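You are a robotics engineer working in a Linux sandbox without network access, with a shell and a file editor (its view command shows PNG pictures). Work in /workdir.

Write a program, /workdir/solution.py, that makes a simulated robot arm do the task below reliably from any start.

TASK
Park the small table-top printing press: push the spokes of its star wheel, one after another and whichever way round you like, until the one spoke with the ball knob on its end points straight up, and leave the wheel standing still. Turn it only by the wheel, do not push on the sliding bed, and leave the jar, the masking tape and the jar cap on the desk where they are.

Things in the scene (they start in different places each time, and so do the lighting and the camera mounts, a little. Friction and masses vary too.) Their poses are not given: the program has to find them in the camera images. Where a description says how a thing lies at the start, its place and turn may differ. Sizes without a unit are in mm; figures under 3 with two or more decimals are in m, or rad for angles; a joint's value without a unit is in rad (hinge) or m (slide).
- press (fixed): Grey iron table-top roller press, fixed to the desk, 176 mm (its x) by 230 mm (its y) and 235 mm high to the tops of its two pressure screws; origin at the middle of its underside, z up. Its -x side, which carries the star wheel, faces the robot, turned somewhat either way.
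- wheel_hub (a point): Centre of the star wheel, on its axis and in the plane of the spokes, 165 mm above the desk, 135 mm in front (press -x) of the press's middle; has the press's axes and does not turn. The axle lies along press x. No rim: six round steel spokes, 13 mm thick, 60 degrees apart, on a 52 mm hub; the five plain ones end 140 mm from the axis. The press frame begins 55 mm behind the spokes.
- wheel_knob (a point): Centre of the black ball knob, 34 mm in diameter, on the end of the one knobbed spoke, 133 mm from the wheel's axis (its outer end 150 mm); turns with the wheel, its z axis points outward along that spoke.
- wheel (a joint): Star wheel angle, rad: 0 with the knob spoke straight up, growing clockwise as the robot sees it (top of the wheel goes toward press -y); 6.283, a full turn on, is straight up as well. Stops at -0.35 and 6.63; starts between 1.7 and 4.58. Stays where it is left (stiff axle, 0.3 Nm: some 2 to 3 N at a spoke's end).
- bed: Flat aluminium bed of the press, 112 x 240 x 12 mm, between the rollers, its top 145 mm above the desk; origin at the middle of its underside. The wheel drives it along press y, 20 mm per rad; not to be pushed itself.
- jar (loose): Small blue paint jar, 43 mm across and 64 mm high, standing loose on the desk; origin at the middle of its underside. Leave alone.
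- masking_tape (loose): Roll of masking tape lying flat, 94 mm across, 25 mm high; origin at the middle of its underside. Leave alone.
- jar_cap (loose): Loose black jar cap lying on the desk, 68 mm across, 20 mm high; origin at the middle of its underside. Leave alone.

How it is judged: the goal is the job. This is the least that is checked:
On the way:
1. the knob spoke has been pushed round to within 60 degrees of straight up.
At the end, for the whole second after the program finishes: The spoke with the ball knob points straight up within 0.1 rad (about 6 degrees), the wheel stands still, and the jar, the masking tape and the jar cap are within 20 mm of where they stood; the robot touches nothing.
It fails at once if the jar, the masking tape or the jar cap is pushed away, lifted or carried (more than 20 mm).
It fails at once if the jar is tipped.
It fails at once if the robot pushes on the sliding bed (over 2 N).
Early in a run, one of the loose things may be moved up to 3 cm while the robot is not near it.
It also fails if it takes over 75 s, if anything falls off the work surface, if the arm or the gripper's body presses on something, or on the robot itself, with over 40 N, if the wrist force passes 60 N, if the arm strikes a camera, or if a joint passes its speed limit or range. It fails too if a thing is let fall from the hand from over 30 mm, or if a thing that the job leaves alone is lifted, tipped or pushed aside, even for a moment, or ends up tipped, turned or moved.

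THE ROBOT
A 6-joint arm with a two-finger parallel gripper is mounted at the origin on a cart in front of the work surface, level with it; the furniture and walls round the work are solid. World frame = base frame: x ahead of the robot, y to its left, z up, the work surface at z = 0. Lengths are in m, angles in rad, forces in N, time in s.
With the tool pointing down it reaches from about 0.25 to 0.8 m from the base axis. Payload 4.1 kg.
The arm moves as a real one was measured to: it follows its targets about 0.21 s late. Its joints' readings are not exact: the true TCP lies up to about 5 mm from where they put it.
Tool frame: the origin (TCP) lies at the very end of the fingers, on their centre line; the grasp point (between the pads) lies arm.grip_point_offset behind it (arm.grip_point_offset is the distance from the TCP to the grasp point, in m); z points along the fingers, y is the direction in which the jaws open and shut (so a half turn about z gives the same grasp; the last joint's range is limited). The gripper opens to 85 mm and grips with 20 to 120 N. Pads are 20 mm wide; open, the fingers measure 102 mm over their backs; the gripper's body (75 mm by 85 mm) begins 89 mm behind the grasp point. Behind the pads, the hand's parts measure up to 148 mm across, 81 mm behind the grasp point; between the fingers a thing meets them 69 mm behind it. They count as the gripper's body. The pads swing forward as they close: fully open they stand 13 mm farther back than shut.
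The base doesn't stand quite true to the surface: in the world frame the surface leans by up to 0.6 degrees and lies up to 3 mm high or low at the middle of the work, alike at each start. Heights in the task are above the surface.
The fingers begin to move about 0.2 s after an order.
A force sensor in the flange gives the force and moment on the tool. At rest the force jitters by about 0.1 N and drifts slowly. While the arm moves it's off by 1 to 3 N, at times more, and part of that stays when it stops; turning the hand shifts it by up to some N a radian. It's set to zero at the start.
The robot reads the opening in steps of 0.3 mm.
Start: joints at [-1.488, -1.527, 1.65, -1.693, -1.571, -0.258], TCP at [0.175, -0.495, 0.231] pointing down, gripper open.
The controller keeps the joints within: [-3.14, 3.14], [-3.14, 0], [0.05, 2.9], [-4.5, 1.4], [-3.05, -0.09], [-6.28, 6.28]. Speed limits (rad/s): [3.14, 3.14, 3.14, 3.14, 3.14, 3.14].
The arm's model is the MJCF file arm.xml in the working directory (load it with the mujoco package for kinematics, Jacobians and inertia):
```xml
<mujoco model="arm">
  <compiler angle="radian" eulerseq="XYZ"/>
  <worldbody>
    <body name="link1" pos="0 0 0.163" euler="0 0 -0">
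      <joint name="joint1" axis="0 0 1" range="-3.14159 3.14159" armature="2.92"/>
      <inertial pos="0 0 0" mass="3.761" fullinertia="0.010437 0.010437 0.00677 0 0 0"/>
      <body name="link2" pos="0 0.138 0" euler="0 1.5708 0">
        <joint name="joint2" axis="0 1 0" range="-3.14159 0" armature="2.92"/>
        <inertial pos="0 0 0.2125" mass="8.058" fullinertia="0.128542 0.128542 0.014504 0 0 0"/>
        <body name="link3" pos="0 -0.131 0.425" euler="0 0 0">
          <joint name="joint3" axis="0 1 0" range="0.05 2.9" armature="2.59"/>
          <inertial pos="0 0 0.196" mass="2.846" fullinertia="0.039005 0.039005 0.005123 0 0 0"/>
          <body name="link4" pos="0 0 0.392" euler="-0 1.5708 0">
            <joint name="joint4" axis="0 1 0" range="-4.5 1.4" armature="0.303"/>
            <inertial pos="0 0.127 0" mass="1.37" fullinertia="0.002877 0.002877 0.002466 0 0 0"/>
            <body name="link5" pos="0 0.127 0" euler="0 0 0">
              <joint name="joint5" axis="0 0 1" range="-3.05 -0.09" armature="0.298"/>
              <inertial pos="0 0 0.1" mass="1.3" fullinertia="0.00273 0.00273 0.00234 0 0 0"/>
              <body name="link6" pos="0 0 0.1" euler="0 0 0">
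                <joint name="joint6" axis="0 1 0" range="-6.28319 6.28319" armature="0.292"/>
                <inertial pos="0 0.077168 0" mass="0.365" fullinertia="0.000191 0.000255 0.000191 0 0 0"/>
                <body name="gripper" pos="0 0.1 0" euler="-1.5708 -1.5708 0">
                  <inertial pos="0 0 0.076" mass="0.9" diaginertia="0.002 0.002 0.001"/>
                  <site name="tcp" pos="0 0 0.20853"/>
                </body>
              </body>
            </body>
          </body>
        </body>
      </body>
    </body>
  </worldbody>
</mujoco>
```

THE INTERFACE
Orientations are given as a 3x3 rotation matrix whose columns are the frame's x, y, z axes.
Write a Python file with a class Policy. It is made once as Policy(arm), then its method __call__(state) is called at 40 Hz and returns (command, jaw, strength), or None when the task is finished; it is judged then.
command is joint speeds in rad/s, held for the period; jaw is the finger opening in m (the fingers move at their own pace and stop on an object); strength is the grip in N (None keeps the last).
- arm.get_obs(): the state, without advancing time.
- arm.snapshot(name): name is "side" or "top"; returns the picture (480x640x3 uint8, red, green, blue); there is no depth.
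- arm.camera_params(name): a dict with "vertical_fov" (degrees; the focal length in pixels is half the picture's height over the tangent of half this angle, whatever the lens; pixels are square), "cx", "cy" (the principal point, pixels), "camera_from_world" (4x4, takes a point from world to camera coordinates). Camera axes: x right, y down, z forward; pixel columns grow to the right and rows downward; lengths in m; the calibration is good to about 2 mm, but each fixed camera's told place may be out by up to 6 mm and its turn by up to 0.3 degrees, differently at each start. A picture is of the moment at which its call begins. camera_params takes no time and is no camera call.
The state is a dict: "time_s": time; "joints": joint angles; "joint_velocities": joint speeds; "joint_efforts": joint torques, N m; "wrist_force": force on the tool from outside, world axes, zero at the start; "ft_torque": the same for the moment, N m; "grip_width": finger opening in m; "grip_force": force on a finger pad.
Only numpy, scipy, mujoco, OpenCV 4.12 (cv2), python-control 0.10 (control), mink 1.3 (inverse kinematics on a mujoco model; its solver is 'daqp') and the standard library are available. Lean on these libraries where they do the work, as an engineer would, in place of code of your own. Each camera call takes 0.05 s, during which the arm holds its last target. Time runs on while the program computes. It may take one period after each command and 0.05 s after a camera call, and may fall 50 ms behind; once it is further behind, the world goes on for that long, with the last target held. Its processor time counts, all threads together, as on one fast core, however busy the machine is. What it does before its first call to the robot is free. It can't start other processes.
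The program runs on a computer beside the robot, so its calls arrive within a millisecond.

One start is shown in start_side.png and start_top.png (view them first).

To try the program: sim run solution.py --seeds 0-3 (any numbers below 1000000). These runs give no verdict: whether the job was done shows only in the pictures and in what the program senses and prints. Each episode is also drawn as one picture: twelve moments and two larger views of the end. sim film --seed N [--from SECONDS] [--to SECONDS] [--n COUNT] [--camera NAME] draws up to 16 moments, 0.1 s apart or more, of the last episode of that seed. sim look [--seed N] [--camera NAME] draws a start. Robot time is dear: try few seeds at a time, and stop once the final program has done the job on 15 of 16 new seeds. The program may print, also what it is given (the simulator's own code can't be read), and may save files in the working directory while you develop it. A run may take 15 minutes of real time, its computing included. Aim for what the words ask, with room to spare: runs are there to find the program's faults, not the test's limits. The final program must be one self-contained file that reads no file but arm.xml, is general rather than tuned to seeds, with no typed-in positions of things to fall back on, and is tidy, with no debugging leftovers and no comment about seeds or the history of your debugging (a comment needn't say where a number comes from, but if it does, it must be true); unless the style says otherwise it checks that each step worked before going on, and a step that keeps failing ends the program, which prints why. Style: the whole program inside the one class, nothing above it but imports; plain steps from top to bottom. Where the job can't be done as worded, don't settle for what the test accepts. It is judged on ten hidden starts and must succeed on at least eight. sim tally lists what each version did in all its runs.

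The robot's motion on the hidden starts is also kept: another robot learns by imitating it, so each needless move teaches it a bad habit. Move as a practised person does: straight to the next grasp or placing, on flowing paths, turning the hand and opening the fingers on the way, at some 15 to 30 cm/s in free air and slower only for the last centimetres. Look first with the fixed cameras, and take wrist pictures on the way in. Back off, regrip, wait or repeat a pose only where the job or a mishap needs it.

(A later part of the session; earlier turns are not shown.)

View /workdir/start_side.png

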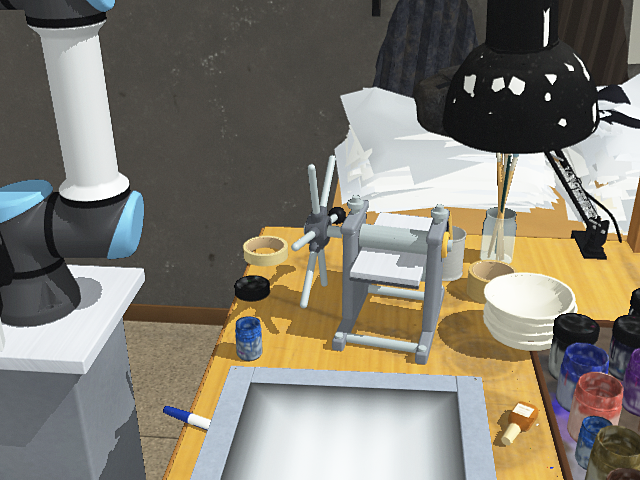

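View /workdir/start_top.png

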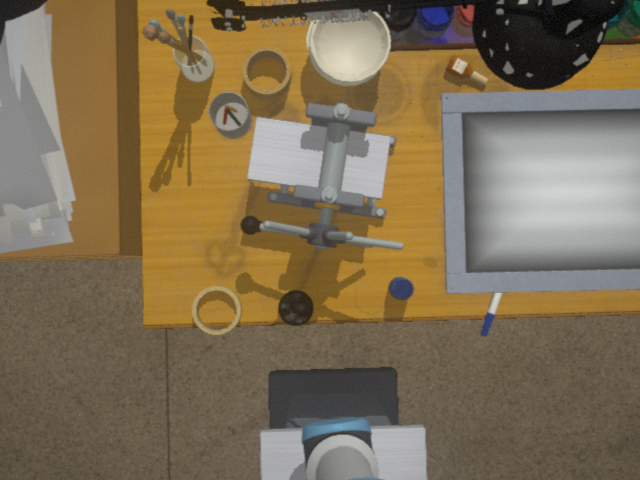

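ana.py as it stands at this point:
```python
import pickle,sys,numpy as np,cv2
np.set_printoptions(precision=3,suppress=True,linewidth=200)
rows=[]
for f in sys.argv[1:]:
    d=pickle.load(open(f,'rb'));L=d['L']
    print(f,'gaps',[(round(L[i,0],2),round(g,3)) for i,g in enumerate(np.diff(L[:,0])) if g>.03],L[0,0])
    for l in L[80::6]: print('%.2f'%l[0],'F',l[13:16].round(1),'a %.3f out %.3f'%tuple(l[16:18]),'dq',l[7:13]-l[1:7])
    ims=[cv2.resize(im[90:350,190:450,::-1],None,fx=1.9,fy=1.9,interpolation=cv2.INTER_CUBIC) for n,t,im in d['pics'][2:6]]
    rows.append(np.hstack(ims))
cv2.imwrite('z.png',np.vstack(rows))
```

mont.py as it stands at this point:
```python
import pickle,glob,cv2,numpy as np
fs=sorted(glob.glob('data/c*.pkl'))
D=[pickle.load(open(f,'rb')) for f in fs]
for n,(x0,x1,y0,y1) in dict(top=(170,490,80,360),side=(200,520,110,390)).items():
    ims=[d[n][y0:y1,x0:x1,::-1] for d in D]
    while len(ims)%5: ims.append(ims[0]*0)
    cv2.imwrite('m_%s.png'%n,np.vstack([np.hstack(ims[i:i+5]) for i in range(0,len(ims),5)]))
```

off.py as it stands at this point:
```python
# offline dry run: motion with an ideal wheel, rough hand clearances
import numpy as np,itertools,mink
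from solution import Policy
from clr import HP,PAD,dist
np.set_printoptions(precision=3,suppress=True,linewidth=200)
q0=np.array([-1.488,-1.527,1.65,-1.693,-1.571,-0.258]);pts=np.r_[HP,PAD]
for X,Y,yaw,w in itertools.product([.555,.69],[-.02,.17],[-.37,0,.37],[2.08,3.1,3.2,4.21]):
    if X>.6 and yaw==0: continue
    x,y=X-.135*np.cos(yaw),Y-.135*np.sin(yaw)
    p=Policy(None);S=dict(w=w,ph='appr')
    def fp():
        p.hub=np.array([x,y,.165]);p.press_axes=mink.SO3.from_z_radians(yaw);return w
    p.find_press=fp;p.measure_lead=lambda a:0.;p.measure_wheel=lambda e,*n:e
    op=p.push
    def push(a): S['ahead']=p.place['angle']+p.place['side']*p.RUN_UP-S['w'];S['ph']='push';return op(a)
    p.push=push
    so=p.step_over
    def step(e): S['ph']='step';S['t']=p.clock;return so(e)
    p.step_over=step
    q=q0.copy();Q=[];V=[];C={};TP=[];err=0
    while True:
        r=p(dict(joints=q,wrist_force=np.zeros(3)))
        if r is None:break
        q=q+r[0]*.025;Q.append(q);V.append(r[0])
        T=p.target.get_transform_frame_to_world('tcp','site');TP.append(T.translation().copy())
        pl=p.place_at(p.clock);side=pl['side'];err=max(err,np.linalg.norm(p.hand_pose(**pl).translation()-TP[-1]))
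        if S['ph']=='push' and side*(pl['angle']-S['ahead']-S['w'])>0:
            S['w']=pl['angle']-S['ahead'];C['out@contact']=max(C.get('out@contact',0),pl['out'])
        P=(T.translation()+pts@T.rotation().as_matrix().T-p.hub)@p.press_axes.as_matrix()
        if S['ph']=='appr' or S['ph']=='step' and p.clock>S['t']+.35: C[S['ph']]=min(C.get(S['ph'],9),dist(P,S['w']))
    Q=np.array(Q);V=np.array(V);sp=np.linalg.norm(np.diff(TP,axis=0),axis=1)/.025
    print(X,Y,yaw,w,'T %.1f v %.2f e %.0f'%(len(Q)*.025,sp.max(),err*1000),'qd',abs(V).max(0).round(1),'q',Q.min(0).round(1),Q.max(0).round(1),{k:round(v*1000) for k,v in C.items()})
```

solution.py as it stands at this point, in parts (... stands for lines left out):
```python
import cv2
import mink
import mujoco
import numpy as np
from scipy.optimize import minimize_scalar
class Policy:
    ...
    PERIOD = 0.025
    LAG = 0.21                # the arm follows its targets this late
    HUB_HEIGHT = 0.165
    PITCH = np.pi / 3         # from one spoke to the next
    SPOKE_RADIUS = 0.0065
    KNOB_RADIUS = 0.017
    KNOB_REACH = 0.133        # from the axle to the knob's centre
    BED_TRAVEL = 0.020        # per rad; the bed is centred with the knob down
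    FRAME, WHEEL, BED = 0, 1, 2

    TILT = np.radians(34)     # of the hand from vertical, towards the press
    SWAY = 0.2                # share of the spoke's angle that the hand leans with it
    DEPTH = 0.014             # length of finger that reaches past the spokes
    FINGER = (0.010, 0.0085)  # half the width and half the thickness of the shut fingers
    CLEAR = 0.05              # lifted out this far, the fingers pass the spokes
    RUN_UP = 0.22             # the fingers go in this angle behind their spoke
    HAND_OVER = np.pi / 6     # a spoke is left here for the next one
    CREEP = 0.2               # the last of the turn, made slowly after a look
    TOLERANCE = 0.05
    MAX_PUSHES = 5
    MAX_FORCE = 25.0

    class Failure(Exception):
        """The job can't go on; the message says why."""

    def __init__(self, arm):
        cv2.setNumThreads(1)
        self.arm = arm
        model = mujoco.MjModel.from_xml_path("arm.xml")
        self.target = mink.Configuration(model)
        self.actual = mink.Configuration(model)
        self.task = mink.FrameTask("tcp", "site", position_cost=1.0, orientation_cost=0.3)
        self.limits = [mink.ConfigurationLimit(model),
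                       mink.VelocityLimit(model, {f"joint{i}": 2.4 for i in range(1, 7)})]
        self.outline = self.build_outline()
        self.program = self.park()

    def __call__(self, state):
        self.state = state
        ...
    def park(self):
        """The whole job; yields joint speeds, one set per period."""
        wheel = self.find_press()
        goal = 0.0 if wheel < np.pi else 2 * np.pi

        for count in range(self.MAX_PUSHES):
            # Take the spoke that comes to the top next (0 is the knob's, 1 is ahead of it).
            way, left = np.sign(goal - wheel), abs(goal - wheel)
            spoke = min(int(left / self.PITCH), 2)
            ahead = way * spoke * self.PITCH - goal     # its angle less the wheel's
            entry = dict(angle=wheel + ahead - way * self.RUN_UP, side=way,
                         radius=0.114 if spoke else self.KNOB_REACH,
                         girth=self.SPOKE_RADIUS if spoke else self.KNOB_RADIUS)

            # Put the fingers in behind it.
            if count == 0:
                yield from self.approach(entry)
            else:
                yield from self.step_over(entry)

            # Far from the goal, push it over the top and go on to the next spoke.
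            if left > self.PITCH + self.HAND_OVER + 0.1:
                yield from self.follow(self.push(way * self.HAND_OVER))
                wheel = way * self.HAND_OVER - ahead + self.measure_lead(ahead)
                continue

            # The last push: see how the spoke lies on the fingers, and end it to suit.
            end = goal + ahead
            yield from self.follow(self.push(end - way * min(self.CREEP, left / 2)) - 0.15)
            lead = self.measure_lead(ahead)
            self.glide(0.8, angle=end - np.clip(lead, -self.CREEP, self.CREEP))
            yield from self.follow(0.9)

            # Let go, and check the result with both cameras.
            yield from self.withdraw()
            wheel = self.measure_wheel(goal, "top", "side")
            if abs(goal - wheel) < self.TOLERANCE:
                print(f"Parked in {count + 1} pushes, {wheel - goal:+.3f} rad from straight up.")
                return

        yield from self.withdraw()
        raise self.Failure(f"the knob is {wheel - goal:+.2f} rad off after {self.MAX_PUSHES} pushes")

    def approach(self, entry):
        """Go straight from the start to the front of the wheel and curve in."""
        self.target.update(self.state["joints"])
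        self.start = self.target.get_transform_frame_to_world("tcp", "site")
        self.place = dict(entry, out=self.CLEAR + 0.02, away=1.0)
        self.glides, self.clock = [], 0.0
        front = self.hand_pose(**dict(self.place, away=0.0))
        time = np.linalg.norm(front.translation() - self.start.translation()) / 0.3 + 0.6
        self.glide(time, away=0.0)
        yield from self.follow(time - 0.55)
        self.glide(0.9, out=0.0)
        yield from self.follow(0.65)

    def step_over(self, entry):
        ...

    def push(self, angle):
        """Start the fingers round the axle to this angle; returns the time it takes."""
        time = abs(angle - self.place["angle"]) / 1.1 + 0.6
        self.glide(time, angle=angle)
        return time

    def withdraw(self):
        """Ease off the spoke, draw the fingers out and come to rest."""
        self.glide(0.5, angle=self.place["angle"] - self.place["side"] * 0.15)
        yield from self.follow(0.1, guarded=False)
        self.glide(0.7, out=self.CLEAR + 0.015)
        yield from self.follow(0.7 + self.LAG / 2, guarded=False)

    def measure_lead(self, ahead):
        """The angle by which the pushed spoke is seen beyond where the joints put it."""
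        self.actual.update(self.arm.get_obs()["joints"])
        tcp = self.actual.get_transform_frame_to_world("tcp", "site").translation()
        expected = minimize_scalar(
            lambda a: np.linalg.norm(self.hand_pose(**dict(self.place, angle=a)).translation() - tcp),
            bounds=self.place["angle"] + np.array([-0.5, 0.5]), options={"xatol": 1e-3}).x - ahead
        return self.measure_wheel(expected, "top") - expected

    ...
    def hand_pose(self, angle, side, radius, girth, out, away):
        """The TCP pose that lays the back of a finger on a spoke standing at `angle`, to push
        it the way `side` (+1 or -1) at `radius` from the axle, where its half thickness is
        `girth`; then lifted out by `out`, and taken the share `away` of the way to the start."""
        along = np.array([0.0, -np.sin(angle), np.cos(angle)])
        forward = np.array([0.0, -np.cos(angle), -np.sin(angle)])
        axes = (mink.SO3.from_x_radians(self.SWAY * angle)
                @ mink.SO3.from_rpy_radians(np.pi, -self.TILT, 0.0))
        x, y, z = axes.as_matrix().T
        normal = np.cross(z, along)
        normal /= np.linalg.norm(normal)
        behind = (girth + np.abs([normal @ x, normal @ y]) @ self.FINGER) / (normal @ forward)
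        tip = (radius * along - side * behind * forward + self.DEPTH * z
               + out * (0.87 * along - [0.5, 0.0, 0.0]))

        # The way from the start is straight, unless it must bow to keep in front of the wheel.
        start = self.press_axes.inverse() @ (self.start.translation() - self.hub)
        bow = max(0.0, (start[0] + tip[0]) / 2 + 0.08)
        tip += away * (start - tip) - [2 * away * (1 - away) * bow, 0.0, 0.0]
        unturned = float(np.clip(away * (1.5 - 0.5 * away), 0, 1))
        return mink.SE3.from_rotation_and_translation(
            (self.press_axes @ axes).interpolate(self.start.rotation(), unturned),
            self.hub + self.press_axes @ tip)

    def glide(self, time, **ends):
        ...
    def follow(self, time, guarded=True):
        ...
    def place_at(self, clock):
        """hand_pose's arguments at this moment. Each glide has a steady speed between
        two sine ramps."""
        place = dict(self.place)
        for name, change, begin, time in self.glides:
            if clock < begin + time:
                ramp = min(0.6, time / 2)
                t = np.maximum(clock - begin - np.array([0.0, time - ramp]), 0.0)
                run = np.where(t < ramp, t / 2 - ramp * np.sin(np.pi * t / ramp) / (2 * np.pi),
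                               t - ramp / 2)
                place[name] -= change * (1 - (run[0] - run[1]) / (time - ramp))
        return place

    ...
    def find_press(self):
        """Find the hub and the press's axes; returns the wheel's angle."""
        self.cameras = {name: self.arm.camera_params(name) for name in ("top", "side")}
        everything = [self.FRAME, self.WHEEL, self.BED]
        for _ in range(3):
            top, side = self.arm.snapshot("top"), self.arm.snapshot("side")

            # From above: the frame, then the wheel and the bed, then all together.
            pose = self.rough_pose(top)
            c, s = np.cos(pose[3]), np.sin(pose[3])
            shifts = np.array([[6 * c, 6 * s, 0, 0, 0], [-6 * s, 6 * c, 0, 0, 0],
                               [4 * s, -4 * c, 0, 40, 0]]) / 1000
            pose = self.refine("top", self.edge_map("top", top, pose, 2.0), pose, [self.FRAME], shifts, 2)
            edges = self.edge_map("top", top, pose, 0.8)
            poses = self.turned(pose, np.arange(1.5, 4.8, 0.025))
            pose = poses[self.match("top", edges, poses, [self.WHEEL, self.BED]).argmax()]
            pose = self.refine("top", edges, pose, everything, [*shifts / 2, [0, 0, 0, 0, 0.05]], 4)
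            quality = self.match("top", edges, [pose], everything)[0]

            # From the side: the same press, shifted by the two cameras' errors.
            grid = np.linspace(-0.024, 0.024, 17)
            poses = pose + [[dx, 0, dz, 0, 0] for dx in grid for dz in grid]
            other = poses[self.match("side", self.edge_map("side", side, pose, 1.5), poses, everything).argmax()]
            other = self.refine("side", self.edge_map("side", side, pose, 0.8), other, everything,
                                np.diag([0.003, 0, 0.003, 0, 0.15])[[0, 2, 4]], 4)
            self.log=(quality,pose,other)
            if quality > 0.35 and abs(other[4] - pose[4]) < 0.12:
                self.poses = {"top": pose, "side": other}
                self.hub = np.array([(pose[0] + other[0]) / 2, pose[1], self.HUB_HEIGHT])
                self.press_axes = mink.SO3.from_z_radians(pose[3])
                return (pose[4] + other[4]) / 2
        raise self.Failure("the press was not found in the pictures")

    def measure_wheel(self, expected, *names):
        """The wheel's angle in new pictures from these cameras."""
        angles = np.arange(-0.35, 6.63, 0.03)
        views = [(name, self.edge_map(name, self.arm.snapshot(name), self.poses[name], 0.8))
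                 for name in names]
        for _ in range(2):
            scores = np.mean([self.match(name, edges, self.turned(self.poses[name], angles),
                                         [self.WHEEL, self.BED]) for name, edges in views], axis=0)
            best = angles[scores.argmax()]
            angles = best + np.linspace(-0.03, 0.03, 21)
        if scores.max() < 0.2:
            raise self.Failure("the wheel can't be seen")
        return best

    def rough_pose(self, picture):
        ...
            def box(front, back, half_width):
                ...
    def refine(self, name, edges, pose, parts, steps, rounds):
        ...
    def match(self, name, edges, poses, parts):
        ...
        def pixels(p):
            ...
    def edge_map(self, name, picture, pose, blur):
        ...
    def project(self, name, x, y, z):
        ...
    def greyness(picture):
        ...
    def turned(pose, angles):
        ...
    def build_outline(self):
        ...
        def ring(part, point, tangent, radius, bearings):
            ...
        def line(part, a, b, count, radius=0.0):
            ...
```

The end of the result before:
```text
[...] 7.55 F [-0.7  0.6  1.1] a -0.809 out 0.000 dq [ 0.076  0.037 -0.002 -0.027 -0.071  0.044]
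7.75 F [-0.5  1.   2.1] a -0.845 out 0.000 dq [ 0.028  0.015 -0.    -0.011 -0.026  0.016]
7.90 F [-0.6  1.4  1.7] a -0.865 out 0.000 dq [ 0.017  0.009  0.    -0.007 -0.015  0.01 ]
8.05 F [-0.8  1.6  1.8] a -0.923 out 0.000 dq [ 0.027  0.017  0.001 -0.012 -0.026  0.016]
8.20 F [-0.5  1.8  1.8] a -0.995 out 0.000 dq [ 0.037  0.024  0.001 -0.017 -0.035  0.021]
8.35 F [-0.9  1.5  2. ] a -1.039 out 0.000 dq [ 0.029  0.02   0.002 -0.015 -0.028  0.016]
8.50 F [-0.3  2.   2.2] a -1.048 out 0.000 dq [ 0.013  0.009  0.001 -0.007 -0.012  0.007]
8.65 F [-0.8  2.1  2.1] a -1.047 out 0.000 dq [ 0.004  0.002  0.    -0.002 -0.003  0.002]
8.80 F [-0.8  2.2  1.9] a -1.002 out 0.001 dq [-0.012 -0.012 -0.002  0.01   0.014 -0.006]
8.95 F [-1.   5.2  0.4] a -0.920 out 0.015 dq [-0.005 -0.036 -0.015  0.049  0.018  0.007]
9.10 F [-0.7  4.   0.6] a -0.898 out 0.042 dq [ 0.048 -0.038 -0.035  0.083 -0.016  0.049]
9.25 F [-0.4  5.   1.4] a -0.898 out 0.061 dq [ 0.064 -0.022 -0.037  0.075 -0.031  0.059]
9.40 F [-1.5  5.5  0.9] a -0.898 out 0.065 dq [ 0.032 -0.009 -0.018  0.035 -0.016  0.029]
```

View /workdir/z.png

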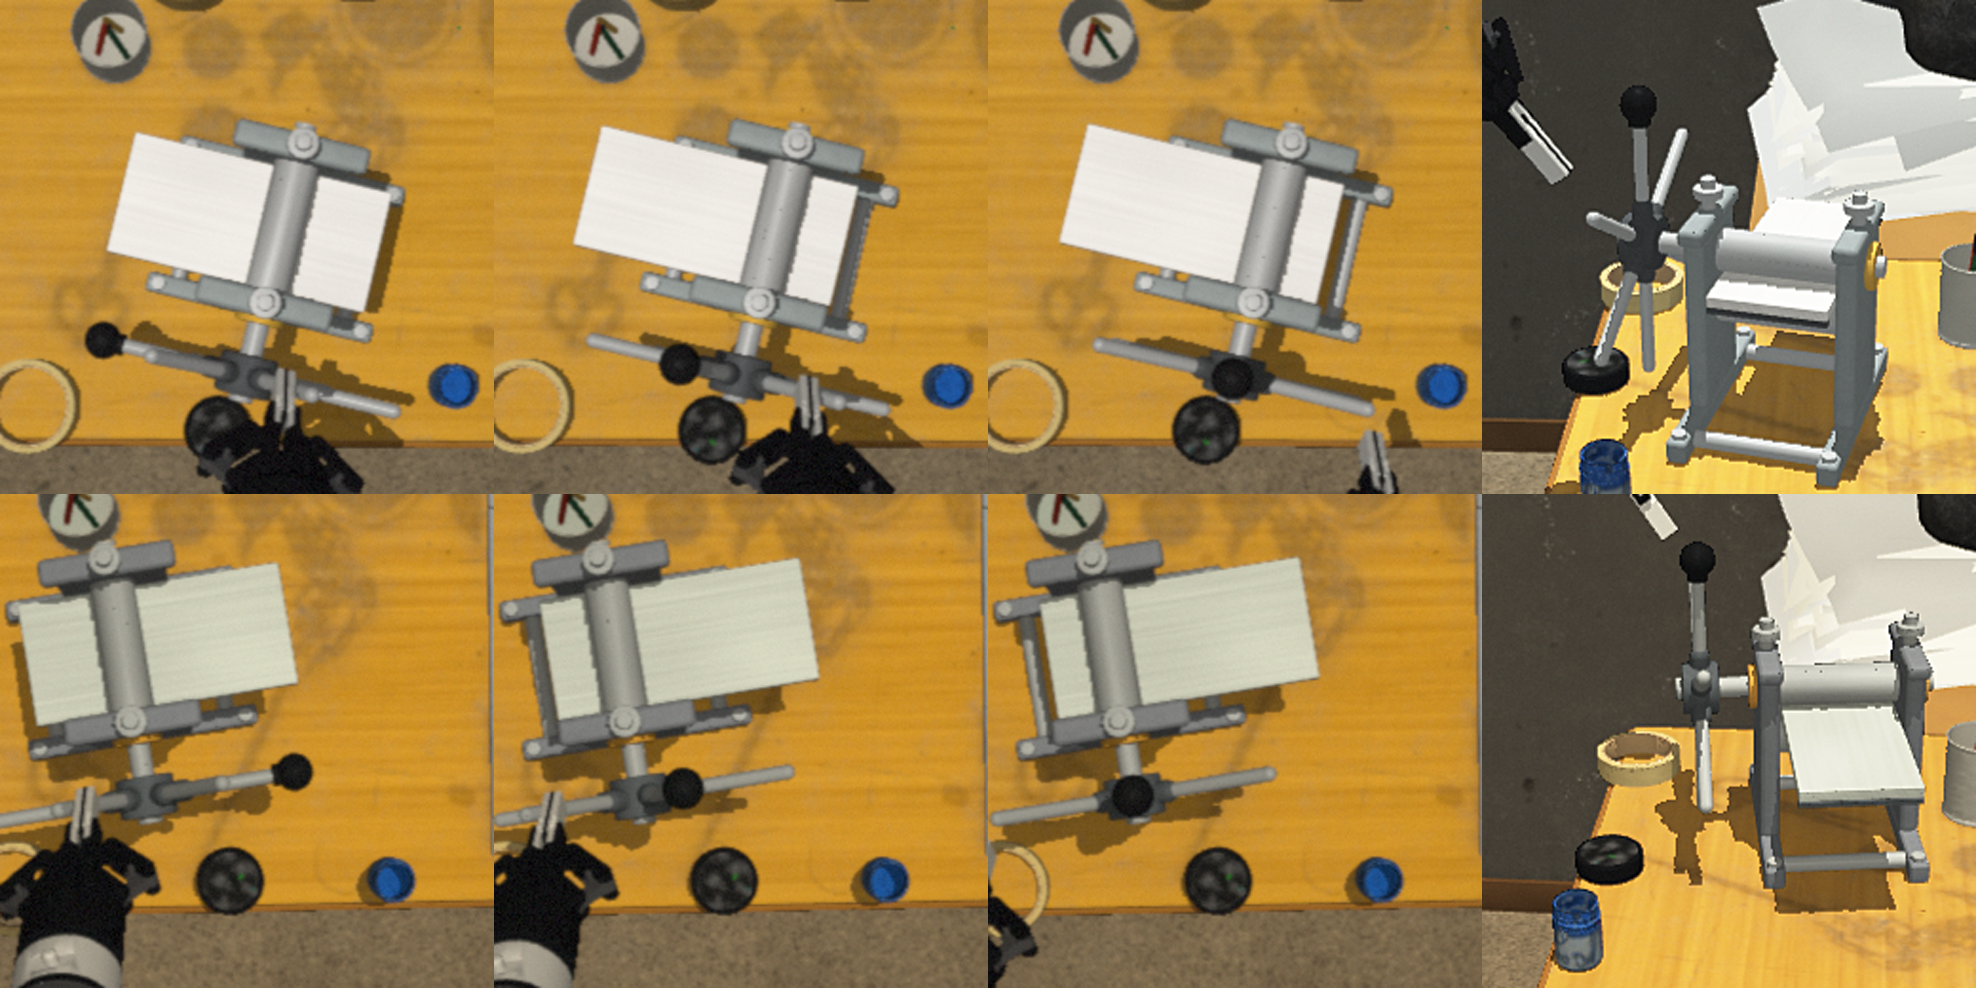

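```bash
cd /workdir; python3 - <<'E'
s=open('solution.py').read()
a=s.index("            # Far from the goal");b=s.index("        yield from self.withdraw()\n        raise self.Failure(f\"the knob")
s=s[:a]+'''            # Far from the goal: push it over the top, see where it got, go on to the next.
            if left > self.PITCH + self.HAND_OVER + 0.1:
                yield from self.follow(self.push(way * self.HAND_OVER))
                wheel = way * self.HAND_OVER - ahead + self.measure_lead(ahead)
                continue

            # The last spoke: push until the knob is up.
            if left > self.CREEP + 0.1:
                yield from self.push_home(way, goal, ahead)
            yield from self.nudge_home(way, goal)

            # Let go, and check the result with both cameras.
            yield from self.withdraw()
            wheel = self.measure_wheel("top", "side")
            if abs(goal - wheel) < self.TOLERANCE:
                print(f"Parked in {count + 1} pushes, {wheel - goal:+.3f} rad from straight up.")
                return

'''+s[b:]
s=s.replace('''    def withdraw(self):''','''    def push_home(self, way, goal, ahead):
        """Push to the goal, slowing for the last part, which a picture on the way corrects."""
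        end = goal + ahead
        yield from self.follow(self.push(end - way * self.CREEP) - self.RAMP)
        self.glide(2 * self.RAMP + 0.1, angle=end)
        yield from self.follow(self.RAMP)
        self.glide(0.5, angle=end - np.clip(self.measure_lead(ahead), -self.CREEP, self.CREEP))
        yield from self.follow(self.RAMP + self.LAG)

    def nudge_home(self, way, goal):
        """While the knob is seen short of the goal, move on by what is missing."""
        for _ in range(8):
            short = way * (goal - self.measure_wheel("top"))
            if not 0.7 * self.TOLERANCE < short < self.PITCH / 2:
                return
            self.glide(0.5, angle=self.place["angle"] + way * short)
            yield from self.follow(0.5 + self.LAG)

    def withdraw(self):''')
s=s.replace('self.measure_wheel(expected, "top")','self.measure_wheel("top")').replace('def measure_wheel(self, expected, *names)','def measure_wheel(self, *names)')
s=s.replace('CREEP = 0.2               # the last of the turn, made slowly after a look','CREEP = 0.3               # the last of the turn, made slowly')
s=s.replace("/ 0.3 + 0.6","/ self.SPEED + self.RAMP").replace("/ 1.1 + 0.6","/ self.TURN_RATE + self.RAMP").replace("min(0.6, time / 2)","min(self.RAMP, time / 2)")
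s=s.replace("this late\n","""this late
    SPEED = 0.3               # of the fingers in free air
    TURN_RATE = 1.1           # of the wheel while it is pushed
    RAMP = 0.6                # time to reach speed
""")
s=s.replace("    FINGER = (0.010, 0.0085)  # half the width and half the thickness of the shut fingers\n","")
s=s.replace('''        self.outline = self.build_outline()
''','''        self.outline = self.build_outline()
        self.finger = np.array([(x, y, z) for x in np.linspace(-0.01, 0.01, 15)   # backs of the
                                for y in (-0.0085, 0.0085)                        # shut fingers
                                for z in np.linspace(-0.035, 0.0, 25)])
''')
a=s.index("        x, y, z = axes.as_matrix().T");b=s.index("        # The way from the start")
s=s[:a]+'''        through = axes @ np.array([0.0, 0.0, self.DEPTH])
        finger = through + self.finger @ axes.as_matrix().T
        finger = finger[abs(finger[:, 0]) < girth]
        behind = np.max(side * finger @ forward + np.sqrt(girth ** 2 - finger[:, 0] ** 2))
        tip = radius * along - side * behind * forward + through + out * (0.87 * along - [0.5, 0, 0])

'''+s[b:]
open('solution.py','w').write(s)
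E
cat > prof.py <<'E'
import pickle,glob,cProfile,pstats
from solution import Policy
class A:
    def __init__(s,d): s.d=d
    def snapshot(s,n): return s.d[n]
    def camera_params(s,n): return s.d[n+'_p']
p=Policy(A(pickle.load(open(glob.glob('data/c*.pkl')[0],'rb'))))
cProfile.run('p.find_press()','/tmp/p');pstats.Stats('/tmp/p').sort_stats('tottime').print_stats(5)
E
python3 prof.py | tail -12;  OMP_NUM_THREADS=1 python3 - <<'E'
import re
s=open('/workdir/off.py').read().replace("p.measure_wheel=lambda e,*n:e","p.measure_wheel=lambda *n:0. if w<np.pi else 2*np.pi").replace("[.555,.69],[-.02,.17],[-.37,0,.37]","[.555],[-.02],[-.37,0]")
open('/workdir/off.py','w').write(s)
E
python3 off.py; cat solution.py wrap.txt > dev.py; sim run dev.py --seeds 2-5
```

```text

   Ordered by: internal time
   List reduced from 116 to 5 due to restriction <5>

   ncalls  tottime  percall  cumtime  percall filename:lineno(function)
       27    0.015    0.001    0.015    0.001 {matchTemplate}
       37    0.007    0.000    0.027    0.001 /workdir/solution.py:314(match)
        5    0.006    0.001    0.006    0.001 /workdir/solution.py:362(greyness)
       74    0.006    0.000    0.011    0.000 /workdir/solution.py:324(pixels)
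      316    0.005    0.000    0.005    0.000 /workdir/solution.py:357(<genexpr>)


Parked in 2 pushes, +0.000 rad from straight up.
0.555 -0.02 -0.37 2.08 T 8.3 v 0.37 e 1 qd [2.4 0.9 0.8 1.3 1.7 1.9] q [-1.5 -2.5  1.7 -2.3 -1.9 -0.8] [ 0.1 -1.5  2.6 -1.7 -1.   0.3] {'appr': 8, 'out@contact': 0, 'step': 14}
Parked in 2 pushes, +0.000 rad from straight up.
0.555 -0.02 -0.37 3.1 T 9.3 v 0.33 e 0 qd [2.2 0.9 0.8 1.3 1.5 1.6] q [-1.5 -2.5  1.7 -2.3 -2.1 -0.8] [ 0.3 -1.5  2.6 -1.7 -1.   0.6] {'appr': 8, 'out@contact': 0, 'step': 12}
Parked in 2 pushes, +0.000 rad from straight up.
0.555 -0.02 -0.37 3.2 T 10.4 v 0.33 e 0 qd [1.6 0.9 0.7 1.1 1.2 1.2] q [-1.5 -2.5  1.7 -2.5 -2.1 -0.5] [ 0.4 -1.5  2.4 -1.7 -1.1  0.7] {'appr': 8, 'out@contact': 0, 'step': 12}
Parked in 2 pushes, +0.000 rad from straight up.
0.555 -0.02 -0.37 4.21 T 9.5 v 0.37 e 0 qd [1.7 1.  0.7 0.5 1.2 1.3] q [-1.5 -2.3  1.7 -2.5 -2.1 -0.3] [ 0.4 -1.5  2.3 -1.7 -1.4  0.7] {'appr': 8, 'out@contact': 0, 'step': 14}
Parked in 2 pushes, +0.000 rad from straight up.
0.555 -0.02 0 2.08 T 8.2 v 0.37 e 0 qd [1.7 0.6 0.6 1.1 1.  1.5] q [-1.5 -2.3  1.7 -2.3 -1.6 -1.1] [-0.4 -1.5  2.4 -1.7 -0.9 -0.3] {'appr': 8, 'out@contact': 0, 'step': 14}
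Parked in 2 pushes, +0.000 rad from straight up.
0.555 -0.02 0 3.1 T 9.2 v 0.33 e 0 qd [1.6 0.5 0.6 1.  1.  1.4] q [-1.5 -2.3  1.7 -2.5 -1.7 -1.1] [ 0.  -1.5  2.4 -1.7 -0.9 -0.1] {'appr': 8, 'out@contact': 0, 'step': 12}
Parked in 2 pushes, +0.000 rad from straight up.
0.555 -0.02 0 3.2 T 10.2 v 0.34 e 0 qd [2.  0.7 0.7 1.1 1.4 1.6] q [-1.5 -2.3  1.7 -2.7 -1.9 -1.1] [ 0.2 -1.5  2.5 -1.7 -1.   0.2] {'appr': 8, 'out@contact': 0, 'step': 12}
Parked in 2 pushes, +0.000 rad from straight up.
0.555 -0.02 0 4.21 T 9.2 v 0.37 e 0 qd [2.2 0.7 0.7 1.1 1.5 1.7] q [-1.5 -2.3  1.7 -2.7 -1.9 -0.7] [ 0.2 -1.5  2.5 -1.7 -1.1  0.2] {'appr': 8, 'out@contact': 0, 'step': 14}
seed 2: ran (12.17 s)
  peaks (forces smoothed over 0.04 s; joint_speed as a share of its limit): {'wrist_N': 4.67, 'joint_speed': 0.39}
  printed:
    hub [0.461 0.1   0.165] {'top': array([ 0.463,  0.1  ,  0.165, -0.337,  3.43 ]), 'side': array([ 0.46 ,  0.1  ,  0.165, -0.337,  3.436])}
    t 5.50 ('top',) seen 4.600
    t 8.97 ('top',) seen 5.911
    t 9.82 ('top',) seen 6.292
    t 10.78 ('top', 'side') seen 6.301
    Parked in 2 pushes, +0.018 rad from straight up.
seed 3: ran (10.05 s)
  peaks (forces smoothed over 0.04 s; joint_speed as a share of its limit): {'wrist_N': 4.87, 'joint_speed': 0.33}
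  printed:
    hub [ 0.471 -0.044  0.165] {'top': array([ 0.47 , -0.044,  0.165,  0.349,  1.98 ]), 'side': array([ 0.473, -0.044,  0.16 ,  0.349,  1.963])}
    t 4.38 ('top',) seen 0.613
    t 6.85 ('top',) seen 0.334
    t 7.70 ('top',) seen -0.011
    t 8.65 ('top', 'side') seen -0.026
    Parked in 2 pushes, -0.026 rad from straight up.
seed 4: ran (14.27 s, 0.05 s of it while the program computed)
  peaks (forces smoothed over 0.04 s; joint_speed as a share of its limit): {'wrist_N': 4.48, 'joint_speed': 0.41}
  printed:
    hub [0.497 0.061 0.165] {'top': array([0.495, 0.061, 0.165, 0.318, 3.457]), 'side': array([0.498, 0.061, 0.161, 0.318, 3.457])}
    t 5.25 ('top',) seen 4.561
    t 8.55 ('top',) seen 5.632
    t 11.07 ('top',) seen 5.917
    t 11.93 ('top',) seen 6.289
    t 12.88 ('top', 'side') seen 6.292
    Parked in 3 pushes, +0.009 rad from straight up.
seed 5: ran (9.75 s)
  peaks (forces smoothed over 0.04 s; joint_speed as a share of its limit): {'wrist_N': 4.77, 'joint_speed': 0.47}
  printed:
    hub [ 0.426 -0.007  0.165] {'top': array([ 0.428, -0.007,  0.165, -0.   ,  1.868]), 'side': array([ 0.425, -0.007,  0.166, -0.   ,  1.868])}
    t 4.15 ('top',) seen 0.568
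    t 6.55 ('top',) seen 0.286
    t 7.40 ('top',) seen -0.005
    t 8.35 ('top', 'side') seen -0.014
    Parked in 2 pushes, -0.014 rad from straight up.
seed 2 drawn, picture: /workdir/pics/film_20_2.png
seed 3 drawn, picture: /workdir/pics/film_20_3.png
seed 4 drawn, picture: /workdir/pics/film_20_4.png
seed 5 drawn, picture: /workdir/pics/film_20_5.png
4 run
```

```bash
cd /workdir; sim film --seed 5 --from 2.6 --to 8.3 --n 16 --camera side; python3 ana.py data/r_1868.pkl data/r_1980.pkl data/r_3457.pkl >/dev/null; ls pics
```

View /workdir/z.png

```text
picture: /workdir/pics/part_0_5.png
film_16_0.png
film_16_1.png
film_20_2.png
film_20_3.png
film_20_4.png
film_20_5.png
look_1.png
part_0_5.png
```

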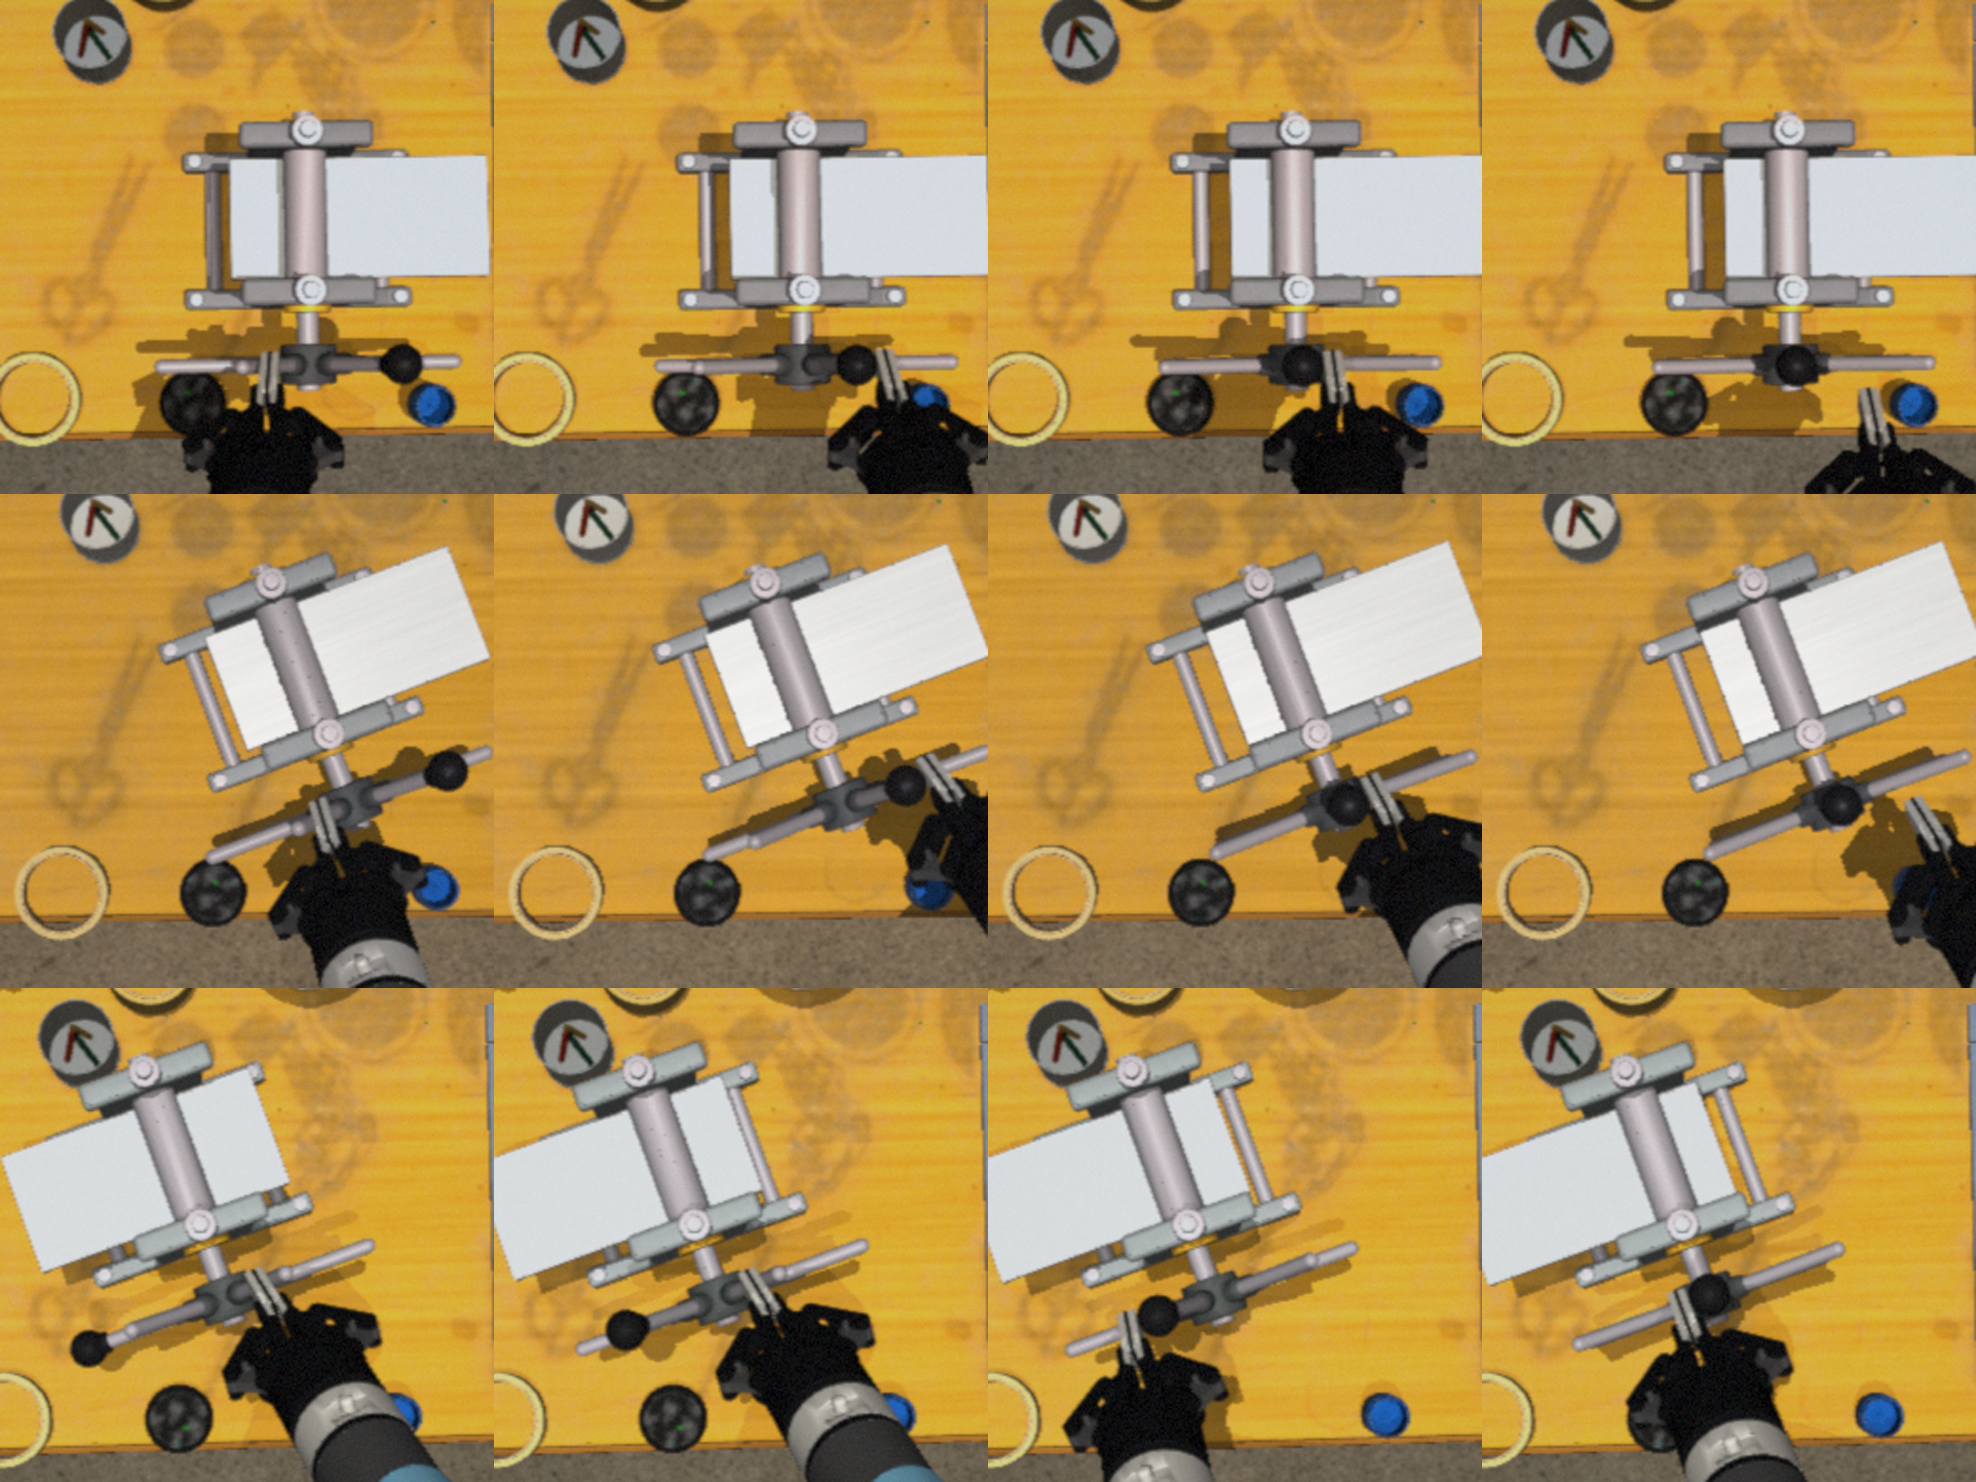

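View /workdir/pics/part_0_5.png

```bash
cd /workdir; python3 - <<'E'
s=open('solution.py').read()
s=s.replace("            self.log=(quality,pose,other)\n","")
s=s.replace("if left > self.PITCH + self.HAND_OVER + 0.1:","if count == 0 or spoke == 2:")
s=s.replace("# Far from the goal: push it over the top, see where it got, go on to the next.","# While far from the goal: push it over the top, see where it got, take the next.")
s=s.replace("RUN_UP = 0.22","RUN_UP = 0.25").replace("TOLERANCE = 0.05","TOLERANCE = 0.06").replace("0.7 * self.TOLERANCE","0.6 * self.TOLERANCE")
s=s.replace("DEPTH = 0.014","DEPTH = 0.014")
s=s.replace('''        self.finger = np.array([(x, y, z) for x in np.linspace(-0.01, 0.01, 15)   # backs of the
                                for y in (-0.0085, 0.0085)                        # shut fingers
                                for z in np.linspace(-0.035, 0.0, 25)])
''','''        self.finger_backs = np.array([(x, y, z) for x in np.linspace(-0.01, 0.01, 15)
                                      for y in (-0.0085, 0.0085)
                                      for z in np.linspace(-0.035, 0.0, 25)])
''').replace("self.finger @","self.finger_backs @")
s=s.replace('''        through = axes @''','''
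        # The TCP stands as far behind the spoke as lets the finger just touch it.
        through = axes @''')
s=s.replace('''        yield from self.withdraw()
        raise self.Failure(f"the knob''','''        if self.place["out"] == 0.0:
            yield from self.withdraw()
        raise self.Failure(f"the knob''')
open('solution.py','w').write(s)
E
sed -n 1,235p solution.py
cat > fault.txt <<'E'
_Q=Policy
class Policy(_Q):
    def push_home(s,way,goal,ahead):
        # injected fault: overshoot on clockwise runs, stop short on the others
        yield from super().push_home(way,goal+0.16,ahead)
    def measure_lead(s,ahead):
        r=super().measure_lead(ahead); print('lead %.3f'%r); return r
E
cat solution.py wrap.txt fault.txt > dev.py; sim run dev.py --seeds 4-5
```

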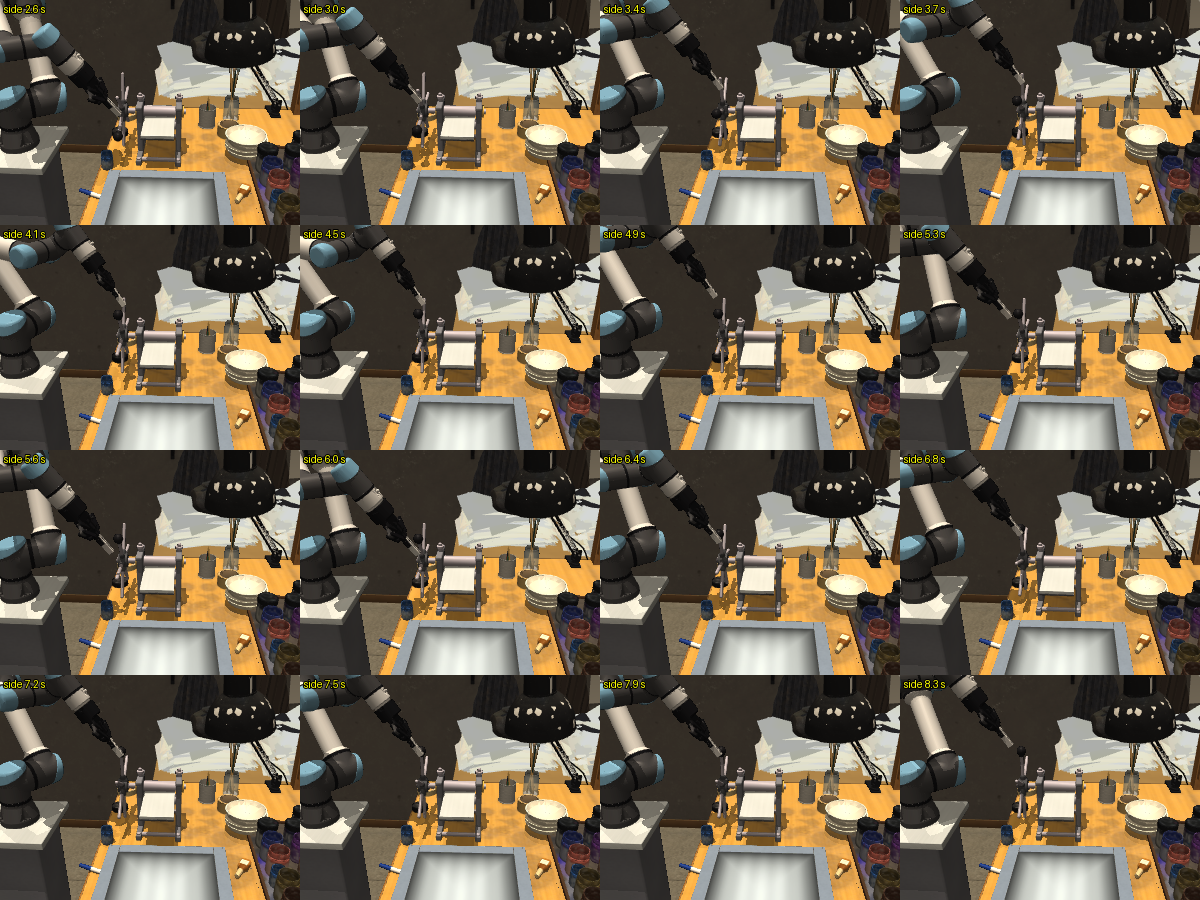

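```text
import cv2
import mink
import mujoco
import numpy as np
from scipy.optimize import minimize_scalar


class Policy:
    """Parks the press: finds it by fitting its outline in the fixed cameras, then
    pushes the spokes over the top of the wheel with the shut fingers, one after
    another, until the cameras show the knob straight up.

    Angles about the axle are like the wheel's: 0 is up, clockwise is positive.
    A press pose is [hub x, hub y, hub z, yaw, wheel angle].
    """

    PERIOD = 0.025
    LAG = 0.21                # the arm follows its targets this late
    SPEED = 0.3               # of the fingers in free air
    TURN_RATE = 1.1           # of the wheel while it is pushed
    RAMP = 0.6                # time to reach speed

    HUB_HEIGHT = 0.165
    PITCH = np.pi / 3         # from one spoke to the next
    SPOKE_RADIUS = 0.0065
    KNOB_RADIUS = 0.017
    KNOB_REACH = 0.133        # from the axle to the knob's centre
    BED_TRAVEL = 0.020        # per rad; the bed is centred with the knob down
    FRAME, WHEEL, BED = 0, 1, 2

    TILT = np.radians(34)     # of the hand from vertical, towards the press
    SWAY = 0.2                # share of the spoke's angle that the hand leans with it
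    DEPTH = 0.014             # length of finger that reaches past the spokes
    CLEAR = 0.05              # lifted out this far, the fingers pass the spokes
    RUN_UP = 0.25             # the fingers go in this angle behind their spoke
    HAND_OVER = np.pi / 6     # a spoke is left here for the next one
    CREEP = 0.3               # the last of the turn, made slowly
    TOLERANCE = 0.06
    MAX_PUSHES = 5
    MAX_FORCE = 25.0

    class Failure(Exception):
        """The job can't go on; the message says why."""

    def __init__(self, arm):
        cv2.setNumThreads(1)
        self.arm = arm
        model = mujoco.MjModel.from_xml_path("arm.xml")
        self.target = mink.Configuration(model)
        self.actual = mink.Configuration(model)
        self.task = mink.FrameTask("tcp", "site", position_cost=1.0, orientation_cost=0.3)
        self.limits = [mink.ConfigurationLimit(model),
                       mink.VelocityLimit(model, {f"joint{i}": 2.4 for i in range(1, 7)})]
        self.outline = self.build_outline()
        self.finger_backs = np.array([(x, y, z) for x in np.linspace(-0.01, 0.01, 15)
                                      for y in (-0.0085, 0.0085)
                                      for z in np.linspace(-0.035, 0.0, 25)])
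        self.program = self.park()

    def __call__(self, state):
        self.state = state
        try:
            speeds = next(self.program, None)
        except self.Failure as reason:
            print(f"Stopped: {reason}")
            return None
        return None if speeds is None else (speeds, 0.0, 40.0)

    # ------------------------------------------------------------------ the job

    def park(self):
        """The whole job; yields joint speeds, one set per period."""
        wheel = self.find_press()
        goal = 0.0 if wheel < np.pi else 2 * np.pi

        for count in range(self.MAX_PUSHES):
            # Take the spoke that comes to the top next (0 is the knob's, 1 is ahead of it).
            way, left = np.sign(goal - wheel), abs(goal - wheel)
            spoke = min(int(left / self.PITCH), 2)
            ahead = way * spoke * self.PITCH - goal     # its angle less the wheel's
            entry = dict(angle=wheel + ahead - way * self.RUN_UP, side=way,
                         radius=0.114 if spoke else self.KNOB_REACH,
                         girth=self.SPOKE_RADIUS if spoke else self.KNOB_RADIUS)

            # Put the fingers in behind it.
            if count == 0:
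                yield from self.approach(entry)
            else:
                yield from self.step_over(entry)

            # While far from the goal: push it over the top, see where it got, take the next.
            if count == 0 or spoke == 2:
                yield from self.follow(self.push(way * self.HAND_OVER))
                wheel = way * self.HAND_OVER - ahead + self.measure_lead(ahead)
                continue

            # The last spoke: push until the knob is up.
            if left > self.CREEP + 0.1:
                yield from self.push_home(way, goal, ahead)
            yield from self.nudge_home(way, goal)

            # Let go, and check the result with both cameras.
            yield from self.withdraw()
            wheel = self.measure_wheel("top", "side")
            if abs(goal - wheel) < self.TOLERANCE:
                print(f"Parked in {count + 1} pushes, {wheel - goal:+.3f} rad from straight up.")
                return

        if self.place["out"] == 0.0:
            yield from self.withdraw()
        raise self.Failure(f"the knob is {wheel - goal:+.2f} rad off after {self.MAX_PUSHES} pushes")

    def approach(self, entry):
        """Go straight from the start to the front of the wheel and curve in."""
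        self.target.update(self.state["joints"])
        self.start = self.target.get_transform_frame_to_world("tcp", "site")
        self.place = dict(entry, out=self.CLEAR + 0.02, away=1.0)
        self.glides, self.clock = [], 0.0
        front = self.hand_pose(**dict(self.place, away=0.0))
        time = np.linalg.norm(front.translation() - self.start.translation()) / self.SPEED + self.RAMP
        self.glide(time, away=0.0)
        yield from self.follow(time - 0.55)
        self.glide(0.9, out=0.0)
        yield from self.follow(0.65)

    def step_over(self, entry):
        """Draw the fingers out, swing them past the spokes and put them in again."""
        time = 0.55 + 0.55 * abs(entry["angle"] - self.place["angle"])
        self.glide(0.6, out=self.CLEAR)
        self.glide(time, **entry)
        yield from self.follow(max(time - 0.25, 0.45))
        self.glide(0.6, out=0.0)
        yield from self.follow(0.35)

    def push(self, angle):
        """Start the fingers round the axle to this angle; returns the time it takes."""
        time = abs(angle - self.place["angle"]) / self.TURN_RATE + self.RAMP
        self.glide(time, angle=angle)
        return time

    def push_home(self, way, goal, ahead):
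        """Push to the goal, slowing for the last part, which a picture on the way corrects."""
        end = goal + ahead
        yield from self.follow(self.push(end - way * self.CREEP) - self.RAMP)
        self.glide(2 * self.RAMP + 0.1, angle=end)
        yield from self.follow(self.RAMP)
        self.glide(0.5, angle=end - np.clip(self.measure_lead(ahead), -self.CREEP, self.CREEP))
        yield from self.follow(self.RAMP + self.LAG)

    def nudge_home(self, way, goal):
        """While the knob is seen short of the goal, move on by what is missing."""
        for _ in range(8):
            short = way * (goal - self.measure_wheel("top"))
            if not 0.6 * self.TOLERANCE < short < self.PITCH / 2:
                return
            self.glide(0.5, angle=self.place["angle"] + way * short)
            yield from self.follow(0.5 + self.LAG)

    def withdraw(self):
        """Ease off the spoke, draw the fingers out and come to rest."""
        self.glide(0.5, angle=self.place["angle"] - self.place["side"] * 0.15)
        yield from self.follow(0.1, guarded=False)
        self.glide(0.7, out=self.CLEAR + 0.015)
        yield from self.follow(0.7 + self.LAG / 2, guarded=False)

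    def measure_lead(self, ahead):
        """The angle by which the pushed spoke is seen beyond where the joints put it."""
        self.actual.update(self.arm.get_obs()["joints"])
        tcp = self.actual.get_transform_frame_to_world("tcp", "site").translation()
        expected = minimize_scalar(
            lambda a: np.linalg.norm(self.hand_pose(**dict(self.place, angle=a)).translation() - tcp),
            bounds=self.place["angle"] + np.array([-0.5, 0.5]), options={"xatol": 1e-3}).x - ahead
        return self.measure_wheel("top") - expected

    # ------------------------------------------------------------------- motion

    def hand_pose(self, angle, side, radius, girth, out, away):
        """The TCP pose that lays the back of a finger on a spoke standing at `angle`, to push
        it the way `side` (+1 or -1) at `radius` from the axle, where its half thickness is
        `girth`; then lifted out by `out`, and taken the share `away` of the way to the start."""
        along = np.array([0.0, -np.sin(angle), np.cos(angle)])
        forward = np.array([0.0, -np.cos(angle), -np.sin(angle)])
        axes = (mink.SO3.from_x_radians(self.SWAY * angle)
                @ mink.SO3.from_rpy_radians(np.pi, -self.TILT, 0.0))

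        # The TCP stands as far behind the spoke as lets the finger just touch it.
        through = axes @ np.array([0.0, 0.0, self.DEPTH])
        finger = through + self.finger_backs @ axes.as_matrix().T
        finger = finger[abs(finger[:, 0]) < girth]
        behind = np.max(side * finger @ forward + np.sqrt(girth ** 2 - finger[:, 0] ** 2))
        tip = radius * along - side * behind * forward + through + out * (0.87 * along - [0.5, 0, 0])

        # The way from the start is straight, unless it must bow to keep in front of the wheel.
        start = self.press_axes.inverse() @ (self.start.translation() - self.hub)
        bow = max(0.0, (start[0] + tip[0]) / 2 + 0.08)
        tip += away * (start - tip) - [2 * away * (1 - away) * bow, 0.0, 0.0]
        unturned = float(np.clip(away * (1.5 - 0.5 * away), 0, 1))
        return mink.SE3.from_rotation_and_translation(
            (self.press_axes @ axes).interpolate(self.start.rotation(), unturned),
            self.hub + self.press_axes @ tip)

    def glide(self, time, **ends):
        """Start hand_pose's arguments towards new values; glides may overlap."""
        for name, end in ends.items():
            self.glides.append((name, end - self.place[name], self.clock, time))
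            self.place[name] = end

    def follow(self, time, guarded=True):
        """Run the glides for this long."""
        for _ in range(round(time / self.PERIOD)):
            force = np.linalg.norm(self.state["wrist_force"])
            if guarded and force > self.MAX_FORCE:
                self.place, self.glides = self.place_at(self.clock), []
                yield from self.withdraw()
                raise self.Failure(f"the hand met a force of {force:.0f} N")
            self.clock += self.PERIOD
            self.task.set_target(self.hand_pose(**self.place_at(self.clock)))
            speeds = mink.solve_ik(self.target, [self.task], self.PERIOD, "daqp",
                                   damping=1e-6, limits=self.limits)
            self.target.integrate_inplace(speeds, self.PERIOD)
            yield speeds

    def place_at(self, clock):
        """hand_pose's arguments at this moment. Each glide has a steady speed between
        two sine ramps."""
        place = dict(self.place)
        for name, change, begin, time in self.glides:
            if clock < begin + time:
                ramp = min(self.RAMP, time / 2)
                t = np.maximum(clock - begin - np.array([0.0, time - ramp]), 0.0)
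                run = np.where(t < ramp, t / 2 - ramp * np.sin(np.pi * t / ramp) / (2 * np.pi),
                               t - ramp / 2)
                place[name] -= change * (1 - (run[0] - run[1]) / (time - ramp))
        return place

seed 4: ran (16.5 s)
  peaks (forces smoothed over 0.04 s; joint_speed as a share of its limit): {'wrist_N': 5.24, 'joint_speed': 0.38}
  printed:
    hub [0.497 0.061 0.165] {'top': array([0.495, 0.061, 0.165, 0.318, 3.457]), 'side': array([0.498, 0.061, 0.161, 0.318, 3.457])}
    t 5.25 ('top',) seen 4.558
    lead -0.116
    t 8.95 ('top',) seen 6.073
    lead -0.085
    t 9.80 ('top',) seen 6.436
    t 10.75 ('top', 'side') seen 6.445
    t 11.90 ('top',) seen 6.442
    t 12.65 ('top',) seen 6.442
    t 13.40 ('top',) seen 6.355
    t 14.15 ('top',) seen 6.271
    t 15.10 ('top', 'side') seen 6.268
    Parked in 3 pushes, -0.015 rad from straight up.
seed 5: ran (10.42 s)
  peaks (forces smoothed over 0.04 s; joint_speed as a share of its limit): {'wrist_N': 4.73, 'joint_speed': 0.47}
  printed:
    hub [ 0.426 -0.007  0.165] {'top': array([ 0.428, -0.007,  0.165, -0.   ,  1.868]), 'side': array([ 0.425, -0.007,  0.166, -0.   ,  1.868])}
    t 4.15 ('top',) seen 0.568
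    lead 0.005
    t 6.47 ('top',) seen 0.451
    lead 0.012
    t 7.33 ('top',) seen 0.142
    t 8.07 ('top',) seen 0.001
    t 9.03 ('top', 'side') seen -0.005
    Parked in 2 pushes, -0.005 rad from straight up.
seed 4 drawn, picture: /workdir/pics/film_22_4.png
seed 5 drawn, picture: /workdir/pics/film_22_5.png
2 run
```

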